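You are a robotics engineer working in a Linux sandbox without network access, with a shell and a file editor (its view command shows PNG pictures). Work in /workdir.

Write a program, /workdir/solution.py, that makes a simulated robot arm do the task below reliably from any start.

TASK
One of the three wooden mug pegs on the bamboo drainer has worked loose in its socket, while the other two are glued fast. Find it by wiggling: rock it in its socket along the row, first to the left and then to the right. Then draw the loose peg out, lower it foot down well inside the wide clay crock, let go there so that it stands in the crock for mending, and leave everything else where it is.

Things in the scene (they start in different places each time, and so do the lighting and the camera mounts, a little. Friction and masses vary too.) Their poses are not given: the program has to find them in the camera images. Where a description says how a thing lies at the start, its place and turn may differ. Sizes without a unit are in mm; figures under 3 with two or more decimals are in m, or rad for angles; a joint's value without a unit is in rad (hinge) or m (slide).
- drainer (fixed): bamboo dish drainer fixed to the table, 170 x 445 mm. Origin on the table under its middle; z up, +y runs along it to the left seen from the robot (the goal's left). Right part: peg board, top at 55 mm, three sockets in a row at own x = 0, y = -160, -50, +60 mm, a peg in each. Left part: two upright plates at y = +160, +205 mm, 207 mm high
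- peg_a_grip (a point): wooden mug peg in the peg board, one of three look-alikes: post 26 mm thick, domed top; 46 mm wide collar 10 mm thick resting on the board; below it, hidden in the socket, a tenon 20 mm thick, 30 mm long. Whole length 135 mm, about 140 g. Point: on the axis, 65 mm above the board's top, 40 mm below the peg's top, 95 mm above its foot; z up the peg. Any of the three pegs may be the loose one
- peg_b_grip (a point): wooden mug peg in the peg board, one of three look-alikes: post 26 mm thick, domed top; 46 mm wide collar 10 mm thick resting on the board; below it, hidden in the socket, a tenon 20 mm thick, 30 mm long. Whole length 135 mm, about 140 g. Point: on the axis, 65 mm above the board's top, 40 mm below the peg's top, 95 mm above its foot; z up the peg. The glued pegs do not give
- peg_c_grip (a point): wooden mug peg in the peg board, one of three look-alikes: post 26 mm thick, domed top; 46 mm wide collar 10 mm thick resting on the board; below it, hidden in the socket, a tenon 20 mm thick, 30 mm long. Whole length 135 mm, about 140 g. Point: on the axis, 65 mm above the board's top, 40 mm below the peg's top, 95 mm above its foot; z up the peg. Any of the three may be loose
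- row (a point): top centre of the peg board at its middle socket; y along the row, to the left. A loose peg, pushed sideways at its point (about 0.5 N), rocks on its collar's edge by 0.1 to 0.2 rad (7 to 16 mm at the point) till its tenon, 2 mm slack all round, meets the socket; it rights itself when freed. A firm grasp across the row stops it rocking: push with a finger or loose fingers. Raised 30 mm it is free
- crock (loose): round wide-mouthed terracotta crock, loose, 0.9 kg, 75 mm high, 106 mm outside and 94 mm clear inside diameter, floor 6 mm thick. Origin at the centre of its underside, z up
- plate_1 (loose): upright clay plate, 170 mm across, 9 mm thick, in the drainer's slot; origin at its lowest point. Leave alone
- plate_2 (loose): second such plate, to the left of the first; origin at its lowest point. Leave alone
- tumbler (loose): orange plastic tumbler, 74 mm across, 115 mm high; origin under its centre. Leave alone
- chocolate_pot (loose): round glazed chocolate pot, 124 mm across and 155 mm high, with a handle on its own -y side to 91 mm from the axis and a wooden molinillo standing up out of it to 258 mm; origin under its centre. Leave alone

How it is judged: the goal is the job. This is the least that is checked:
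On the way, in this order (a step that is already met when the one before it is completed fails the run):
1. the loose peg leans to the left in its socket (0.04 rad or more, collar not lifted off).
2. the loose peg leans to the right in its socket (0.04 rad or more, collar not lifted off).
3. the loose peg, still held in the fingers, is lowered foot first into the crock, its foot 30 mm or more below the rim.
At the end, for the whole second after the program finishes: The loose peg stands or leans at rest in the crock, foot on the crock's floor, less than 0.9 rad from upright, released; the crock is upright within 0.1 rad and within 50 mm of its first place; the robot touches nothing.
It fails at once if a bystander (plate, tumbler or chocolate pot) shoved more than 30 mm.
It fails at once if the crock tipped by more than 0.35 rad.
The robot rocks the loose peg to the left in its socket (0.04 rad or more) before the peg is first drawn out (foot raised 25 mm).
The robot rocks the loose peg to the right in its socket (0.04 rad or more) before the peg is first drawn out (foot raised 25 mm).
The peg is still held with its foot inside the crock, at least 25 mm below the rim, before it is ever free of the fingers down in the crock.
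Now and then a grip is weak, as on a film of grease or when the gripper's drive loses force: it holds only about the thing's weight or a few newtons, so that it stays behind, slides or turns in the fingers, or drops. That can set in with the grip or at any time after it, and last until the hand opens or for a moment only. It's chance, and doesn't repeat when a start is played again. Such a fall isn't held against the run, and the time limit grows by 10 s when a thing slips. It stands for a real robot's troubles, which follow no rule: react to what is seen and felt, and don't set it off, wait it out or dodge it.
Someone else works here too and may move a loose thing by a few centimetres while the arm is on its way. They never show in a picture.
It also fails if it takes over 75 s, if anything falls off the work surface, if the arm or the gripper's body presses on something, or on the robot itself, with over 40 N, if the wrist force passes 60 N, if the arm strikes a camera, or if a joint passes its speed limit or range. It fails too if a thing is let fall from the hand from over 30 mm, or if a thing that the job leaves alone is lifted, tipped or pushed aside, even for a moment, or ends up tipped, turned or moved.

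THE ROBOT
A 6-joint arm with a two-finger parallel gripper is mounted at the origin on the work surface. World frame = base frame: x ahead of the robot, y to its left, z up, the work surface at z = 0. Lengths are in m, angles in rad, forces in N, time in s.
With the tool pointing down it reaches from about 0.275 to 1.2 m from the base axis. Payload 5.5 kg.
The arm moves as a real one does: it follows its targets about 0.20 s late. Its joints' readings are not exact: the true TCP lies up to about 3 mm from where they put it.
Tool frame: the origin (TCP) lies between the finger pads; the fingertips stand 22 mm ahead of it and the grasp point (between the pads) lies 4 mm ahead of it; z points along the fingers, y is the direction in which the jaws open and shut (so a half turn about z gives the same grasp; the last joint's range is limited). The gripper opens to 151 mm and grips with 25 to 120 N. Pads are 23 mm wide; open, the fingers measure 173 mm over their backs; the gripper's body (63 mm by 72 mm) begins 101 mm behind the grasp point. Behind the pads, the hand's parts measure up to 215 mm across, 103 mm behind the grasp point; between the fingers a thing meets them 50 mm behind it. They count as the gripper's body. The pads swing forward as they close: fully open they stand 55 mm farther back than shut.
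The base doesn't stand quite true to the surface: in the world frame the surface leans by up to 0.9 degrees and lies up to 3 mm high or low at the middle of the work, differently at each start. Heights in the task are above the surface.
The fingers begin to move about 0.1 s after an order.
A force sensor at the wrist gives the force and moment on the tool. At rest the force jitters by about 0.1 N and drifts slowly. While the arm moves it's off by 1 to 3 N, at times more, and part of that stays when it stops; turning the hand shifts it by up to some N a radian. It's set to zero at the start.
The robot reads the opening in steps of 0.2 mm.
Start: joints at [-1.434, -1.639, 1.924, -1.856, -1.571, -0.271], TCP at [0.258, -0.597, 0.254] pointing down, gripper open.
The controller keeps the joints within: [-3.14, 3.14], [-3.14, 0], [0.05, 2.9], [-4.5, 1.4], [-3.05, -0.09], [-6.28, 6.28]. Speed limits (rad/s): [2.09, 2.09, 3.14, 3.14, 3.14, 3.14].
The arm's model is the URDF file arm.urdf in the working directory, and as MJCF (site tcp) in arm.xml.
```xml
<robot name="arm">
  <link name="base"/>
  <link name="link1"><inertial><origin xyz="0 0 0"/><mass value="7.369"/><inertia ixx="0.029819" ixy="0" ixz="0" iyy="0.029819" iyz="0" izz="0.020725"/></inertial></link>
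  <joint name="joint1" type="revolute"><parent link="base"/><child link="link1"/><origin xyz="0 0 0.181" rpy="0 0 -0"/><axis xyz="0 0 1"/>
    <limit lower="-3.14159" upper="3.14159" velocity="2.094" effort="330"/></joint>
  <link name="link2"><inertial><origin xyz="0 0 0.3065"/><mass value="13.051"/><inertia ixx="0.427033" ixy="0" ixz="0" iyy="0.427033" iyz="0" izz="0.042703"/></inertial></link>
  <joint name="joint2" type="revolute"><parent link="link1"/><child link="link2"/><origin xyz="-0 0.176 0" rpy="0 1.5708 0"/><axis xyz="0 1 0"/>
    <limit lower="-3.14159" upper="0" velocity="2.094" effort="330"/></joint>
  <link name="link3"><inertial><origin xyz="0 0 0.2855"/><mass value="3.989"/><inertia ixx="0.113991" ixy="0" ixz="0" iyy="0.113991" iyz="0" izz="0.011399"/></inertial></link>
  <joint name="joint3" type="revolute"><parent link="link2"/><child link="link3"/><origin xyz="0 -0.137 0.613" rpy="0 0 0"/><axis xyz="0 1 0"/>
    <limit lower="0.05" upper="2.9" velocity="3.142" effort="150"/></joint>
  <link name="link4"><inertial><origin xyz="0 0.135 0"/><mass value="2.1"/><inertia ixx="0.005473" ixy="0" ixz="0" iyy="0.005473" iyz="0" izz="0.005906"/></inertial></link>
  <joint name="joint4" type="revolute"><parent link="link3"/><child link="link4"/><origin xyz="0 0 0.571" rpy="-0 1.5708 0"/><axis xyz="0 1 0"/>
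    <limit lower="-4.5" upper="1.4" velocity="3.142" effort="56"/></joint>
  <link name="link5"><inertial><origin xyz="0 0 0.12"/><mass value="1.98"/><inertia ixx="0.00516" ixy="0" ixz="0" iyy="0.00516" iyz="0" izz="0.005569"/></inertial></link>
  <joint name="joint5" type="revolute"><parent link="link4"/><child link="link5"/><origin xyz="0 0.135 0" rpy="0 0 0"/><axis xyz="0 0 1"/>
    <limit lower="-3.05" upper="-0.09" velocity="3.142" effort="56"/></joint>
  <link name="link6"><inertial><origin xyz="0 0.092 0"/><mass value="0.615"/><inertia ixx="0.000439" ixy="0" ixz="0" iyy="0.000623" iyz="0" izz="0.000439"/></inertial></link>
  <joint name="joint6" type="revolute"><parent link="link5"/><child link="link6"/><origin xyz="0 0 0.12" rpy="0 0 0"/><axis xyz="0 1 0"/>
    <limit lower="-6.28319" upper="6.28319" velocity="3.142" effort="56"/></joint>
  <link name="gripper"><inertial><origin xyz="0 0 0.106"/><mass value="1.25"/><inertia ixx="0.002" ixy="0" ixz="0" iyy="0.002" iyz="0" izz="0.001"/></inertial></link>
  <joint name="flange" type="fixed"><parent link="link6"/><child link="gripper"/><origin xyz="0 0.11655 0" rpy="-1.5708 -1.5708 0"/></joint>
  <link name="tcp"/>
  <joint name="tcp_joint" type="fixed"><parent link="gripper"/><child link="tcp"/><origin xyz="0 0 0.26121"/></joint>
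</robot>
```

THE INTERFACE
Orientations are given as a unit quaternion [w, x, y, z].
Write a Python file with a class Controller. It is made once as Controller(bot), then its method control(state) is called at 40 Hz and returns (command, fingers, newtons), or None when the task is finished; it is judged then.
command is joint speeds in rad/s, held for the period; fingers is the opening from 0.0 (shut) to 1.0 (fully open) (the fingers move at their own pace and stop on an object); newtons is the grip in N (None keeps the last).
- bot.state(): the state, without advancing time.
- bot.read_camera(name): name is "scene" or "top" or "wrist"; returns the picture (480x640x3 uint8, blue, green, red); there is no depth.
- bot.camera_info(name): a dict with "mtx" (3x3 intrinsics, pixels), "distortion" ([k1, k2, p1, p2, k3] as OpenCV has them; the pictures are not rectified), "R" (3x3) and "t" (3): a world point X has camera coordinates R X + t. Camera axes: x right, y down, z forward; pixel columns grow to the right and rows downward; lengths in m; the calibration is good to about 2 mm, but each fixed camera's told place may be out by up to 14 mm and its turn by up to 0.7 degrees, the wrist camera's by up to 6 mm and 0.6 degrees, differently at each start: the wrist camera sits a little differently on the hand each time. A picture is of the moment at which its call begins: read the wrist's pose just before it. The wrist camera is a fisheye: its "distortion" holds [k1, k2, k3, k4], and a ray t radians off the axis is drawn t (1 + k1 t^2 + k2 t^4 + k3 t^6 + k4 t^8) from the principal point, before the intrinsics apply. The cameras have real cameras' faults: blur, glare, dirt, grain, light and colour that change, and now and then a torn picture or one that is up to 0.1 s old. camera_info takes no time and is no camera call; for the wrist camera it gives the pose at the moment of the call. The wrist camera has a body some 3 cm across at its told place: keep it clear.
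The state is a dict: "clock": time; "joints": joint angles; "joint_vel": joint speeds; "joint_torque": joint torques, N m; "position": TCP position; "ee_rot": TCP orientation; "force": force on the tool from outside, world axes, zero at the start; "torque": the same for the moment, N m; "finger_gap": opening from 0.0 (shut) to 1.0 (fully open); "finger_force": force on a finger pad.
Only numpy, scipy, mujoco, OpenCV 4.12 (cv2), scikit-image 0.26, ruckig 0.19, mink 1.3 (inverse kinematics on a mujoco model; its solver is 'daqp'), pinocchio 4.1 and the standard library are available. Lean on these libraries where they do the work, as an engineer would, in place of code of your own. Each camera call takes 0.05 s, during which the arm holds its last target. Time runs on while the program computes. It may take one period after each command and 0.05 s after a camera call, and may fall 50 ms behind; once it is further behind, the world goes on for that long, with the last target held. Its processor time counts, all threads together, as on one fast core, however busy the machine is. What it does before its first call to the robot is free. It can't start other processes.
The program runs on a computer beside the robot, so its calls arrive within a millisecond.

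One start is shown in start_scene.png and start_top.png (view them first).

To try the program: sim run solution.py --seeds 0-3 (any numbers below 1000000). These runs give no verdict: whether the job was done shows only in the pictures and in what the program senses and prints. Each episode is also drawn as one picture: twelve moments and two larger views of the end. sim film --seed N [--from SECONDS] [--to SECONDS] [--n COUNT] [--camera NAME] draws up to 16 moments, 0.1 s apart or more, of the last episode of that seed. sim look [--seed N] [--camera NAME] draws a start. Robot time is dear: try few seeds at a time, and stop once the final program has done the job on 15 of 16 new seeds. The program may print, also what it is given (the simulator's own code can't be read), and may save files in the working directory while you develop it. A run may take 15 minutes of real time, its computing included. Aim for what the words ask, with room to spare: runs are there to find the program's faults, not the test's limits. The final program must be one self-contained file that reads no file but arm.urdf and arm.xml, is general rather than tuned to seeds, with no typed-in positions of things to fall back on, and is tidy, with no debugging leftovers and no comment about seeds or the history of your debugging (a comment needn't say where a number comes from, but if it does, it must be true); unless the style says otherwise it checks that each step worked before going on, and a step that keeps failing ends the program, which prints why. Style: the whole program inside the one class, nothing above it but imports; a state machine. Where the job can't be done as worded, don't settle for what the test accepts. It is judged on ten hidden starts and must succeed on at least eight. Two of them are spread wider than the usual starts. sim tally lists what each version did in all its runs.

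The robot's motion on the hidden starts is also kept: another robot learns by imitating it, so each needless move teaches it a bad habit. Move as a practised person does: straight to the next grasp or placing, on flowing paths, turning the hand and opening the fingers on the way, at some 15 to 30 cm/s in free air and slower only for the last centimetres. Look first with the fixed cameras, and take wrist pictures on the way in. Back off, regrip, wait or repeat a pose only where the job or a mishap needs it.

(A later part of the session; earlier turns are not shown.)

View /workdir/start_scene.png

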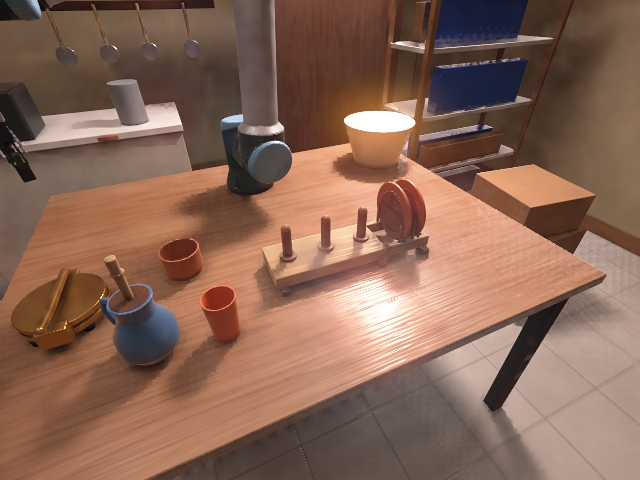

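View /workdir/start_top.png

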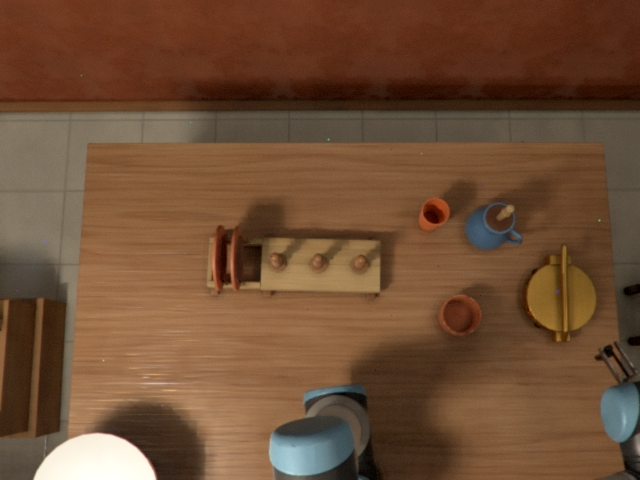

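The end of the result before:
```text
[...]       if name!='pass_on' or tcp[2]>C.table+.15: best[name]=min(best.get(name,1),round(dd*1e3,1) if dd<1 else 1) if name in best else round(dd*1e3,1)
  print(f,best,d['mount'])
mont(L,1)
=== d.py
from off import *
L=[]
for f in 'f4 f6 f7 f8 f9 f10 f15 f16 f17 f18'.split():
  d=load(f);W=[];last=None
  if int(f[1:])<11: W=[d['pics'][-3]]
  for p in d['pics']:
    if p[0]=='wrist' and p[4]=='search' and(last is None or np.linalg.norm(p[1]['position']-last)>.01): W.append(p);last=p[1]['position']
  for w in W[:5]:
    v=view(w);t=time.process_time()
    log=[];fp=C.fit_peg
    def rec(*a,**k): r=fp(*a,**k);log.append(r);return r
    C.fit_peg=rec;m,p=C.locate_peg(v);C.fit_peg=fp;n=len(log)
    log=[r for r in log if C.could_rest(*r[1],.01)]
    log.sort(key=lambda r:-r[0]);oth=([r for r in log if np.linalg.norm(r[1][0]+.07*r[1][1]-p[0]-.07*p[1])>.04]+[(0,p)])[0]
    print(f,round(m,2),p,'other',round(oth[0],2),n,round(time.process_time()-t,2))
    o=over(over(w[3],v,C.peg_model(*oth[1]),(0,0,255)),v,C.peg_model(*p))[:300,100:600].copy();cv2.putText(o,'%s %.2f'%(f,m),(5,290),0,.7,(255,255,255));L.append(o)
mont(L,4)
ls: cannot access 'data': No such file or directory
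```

```bash
cd /workdir && cat -n solution.py | sed -n '676,748p'; ls data | tr '\n' ' '; ls dev pics; sim tally
```

```text
   676	    def templates(self, edges, shape, yaws=(0.0,), power=1):
   677	        """Spectra of a plan outline (x, y, normal) at each yaw. Power 2 ignores which side of an edge is darker."""
   678	        spectra = {}
   679	        for yaw in yaws:
   680	            points, normals = (edges.view(complex) * np.exp(1j * yaw)).T
   681	            image = np.zeros(shape, np.complex64)
   682	            cells = np.round([points.real / self.CELL, points.imag / self.CELL]).astype(int)
   683	            np.add.at(image, tuple(cells), self.weigh(normals, power))
   684	            spectra[yaw] = fft.fft2(image).conj()
   685	        return spectra
   686	
   687	    @staticmethod
   688	    def weigh(normals, power):
   689	        """What an outline expects of an edge field. At power 2 it is balanced so that wood grain counts for nothing."""
   690	        expected = normals ** power
   691	        share = 1 - (power - 1) * (expected * expected.mean().conj()).real
   692	        return expected * share / share.sum()
   693	
   694	    def reach(self, gap):
   695	        """How far the fingertips stand ahead of the TCP at an opening."""
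   696	        return self.TIP - self.LINK + np.sqrt(self.LINK ** 2 - gap ** 2 / 4)
   697	
   698	    def hand_parts(self, gap):
   699	        """The two fingers and the two pairs of links, in the tool frame."""
   700	        tip, inner = self.reach(gap) - 0.001, gap / 2
   701	        finger = self.grid((-0.0105, 0, 0.0105), (inner, inner + 0.0105), (tip - 0.036, tip - 0.018, tip))
   702	        links = np.linspace(self.grid((-0.018, 0.018), (inner + 0.005, inner + 0.033), [tip - 0.050]),
   703	                            self.grid((-0.018, 0.018), (0.005, 0.036), [-0.115]), 5).reshape(-1, 3)
   704	        return [finger, finger * (1, -1, 1)], [links, links * (1, -1, 1)]
   705	
   706	    def peg_model(self, foot, axis):
   707	        frame = Rotation.align_vectors(axis, self.UP)[0].as_matrix()
   708	        return [part @ frame.T + foot for part in self.peg_parts]
   709	
   710	    def resting(self, ground, heading, lean):
   711	        """The pose of a peg that stands, leans or lies with its foot over a point on the ground."""
   712	        rise = 0.028 if lean == self.LYING else 0.010 * np.sin(lean)
   713	        return ground + rise * self.UP, self.spin(heading) @ [np.sin(lean), 0, np.cos(lean)]
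   714	
   715	    def drainer_parts(self):
   716	        """What could be taken for the loose peg: the glued pegs, the plates and the board's edges."""
   717	        (x0, x1), (y0, y1) = self.BOARD
   718	        edges = [self.grid([x], (y, y + 0.065), (-0.003, 0)) for x in (x0, x1) for y in np.linspace(y0, y1 - 0.065, 5)]
   719	        edges += [self.grid((x0, x1), [y], (-0.003, 0)) for y in (y0, y1)]
   720	        glued = [part for k in (-1, 0, 1) if k != self.peg for part in self.peg_model(*self.seated(k))[:2]]
   721	        return glued + [part @ self.spin(self.row[3]).T + self.row[:3] for part in [self.grid(*self.PLATES), *edges]]
   722	
   723	    def row_model(self, row):
   724	        turn = self.spin(row[3]).T
   725	        feet = [row[:3] + k * self.PITCH * turn[1] - self.TENON * self.UP for k in (-1, 0, 1)]
   726	        return [part + foot for foot in feet for part in self.peg_parts[:2]] + [self.grid(*self.BOARD, [0]) @ turn + row[:3]]
   727	
   728	    # ------------------------------------------------------------------ seeing things
   729	
   730	    def fit_mount(self, view):
   731	        fingers, links = self.hand_parts(view["gap"])
   732	
   733	        def model(shift):
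   734	            return [(part - shift) @ view["rot"].T + view["tcp"] for part in fingers + links]
   735	
   736	        field = self.fields(self.edges(self.shade(view, self.BLACK)))
   737	        return self.fit(view, field, model, np.zeros(3), (0.011, 0.011, 0.008), (0.001, 0.001, 0.002), (1, 1, 0, 0), 2.0)
   738	
   739	    def see_row(self, span=0.042, level=None):
   740	        view = self.snap("wrist")
   741	        field = self.fields(self.edges(self.shade(view, self.WOOD)), view)
   742	        row, match = self.fit(view, field, self.row_model, self.row, (span, span, 0, 0), (0.003, 0.003, 0.004, 0.02),
   743	                              [1] * 6 + [-0.4])
   744	        if match > 0.18:
   745	            self.row = np.array([row[0], row[1], np.clip(level or row[2], 0.046, 0.064), row[3]])
   746	        return match > 0.18
   747	
   748	    def see_crock(self, view=None):
e0.pkl e1.pkl e2.pkl e3.pkl f10.pkl f15.pkl f16.pkl f17.pkl f18.pkl f19.pkl f20.pkl f21.pkl f22.pkl f24.pkl f25.pkl f26.pkl f27.pkl f3.pkl f4.pkl f5.pkl f6.pkl f7.pkl f8.pkl f9.pkl r0.pkl r1.pkl r11.pkl r12.pkl r13.pkl r14.pkl r2.pkl s0.pkl s1.pkl s10.pkl s11.pkl s12.pkl s13.pkl s14.pkl s15.pkl s16.pkl s17.pkl s18.pkl s19.pkl s2.pkl s20.pkl s21.pkl s22.pkl s23.pkl s24.pkl s25.pkl s26.pkl s27.pkl s28.pkl s29.pkl s3.pkl s30.pkl s31.pkl s4.pkl s5.pkl s6.pkl s7.pkl s8.pkl s9.pkl dev:
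S.png
T.png
W.png
a.py
b.py
c.py
d.py
d2.py
d3.py
drop.py
drop0.py
ed.py
ex1.py
go.sh
grab.log
grab.py
l.log
m.png
m2.png
mont.py
off.py
prof.py
ren.py
slip.py
sv.py
top.py
u.py
v1.py
wrap.py

pics:
film_36_0.png
film_36_1.png
film_36_2.png
film_36_3.png
film_39_0.png
film_39_1.png
film_39_2.png
film_47_10.png
film_47_3.png
film_47_4.png
film_47_5.png
film_47_6.png
film_47_7.png
film_47_8.png
film_47_9.png
film_51_11.png
film_51_12.png
film_51_13.png
film_51_14.png
film_55_15.png
film_55_16.png
film_55_17.png
film_55_18.png
film_61_17.png
film_61_18.png
film_61_19.png
film_61_20.png
film_61_21.png
film_61_22.png
film_63_23.png
film_63_24.png
film_69_19.png
film_69_20.png
film_69_21.png
film_69_25.png
film_69_26.png
film_69_27.png
look_1.png
look_2.png
look_3.png
look_4.png
look_5.png
look_6.png
look_7.png
look_8.png
part_0_21.png
part_1_23.png
version 1, dev/grab.py: 2 runs, on seeds 0-1; peak wrist force 0 N, highest fall 0 mm, largest shift of a thing to be left alone 0 mm
version 2, dev/grab.py: 30 runs, on seeds 2-31; peak wrist force 0 N, highest fall 0 mm, largest shift of a thing to be left alone 0 mm
version 3, dev/ex1.py: 4 runs, on seeds 0-3; peak wrist force 2 N, highest fall 0 mm, largest shift of a thing to be left alone 0 mm
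version 4, dev/wrap.py: 3 runs, on seeds 0-2; peak wrist force 14 N, highest fall 0 mm, largest shift of a thing to be left alone 0 mm
version 5, dev/drop0.py: 8 runs, on seeds 3-10; peak wrist force 17 N, highest fall 105 mm, largest shift of a thing to be left alone 1 mm
version 6, dev/wrap.py: 4 runs, on seeds 11-14; peak wrist force 22 N, highest fall 0 mm, largest shift of a thing to be left alone 0 mm
version 7, dev/drop.py: 16 runs, on seeds 15-22,25-27; peak wrist force 56 N, highest fall 106 mm, largest shift of a thing to be left alone 1 mm
version 8, dev/slip.py: 2 runs, on seeds 23-24; peak wrist force 62 N, highest fall 12 mm, largest shift of a thing to be left alone 1 mm
The program as it stands hasn't run.
```

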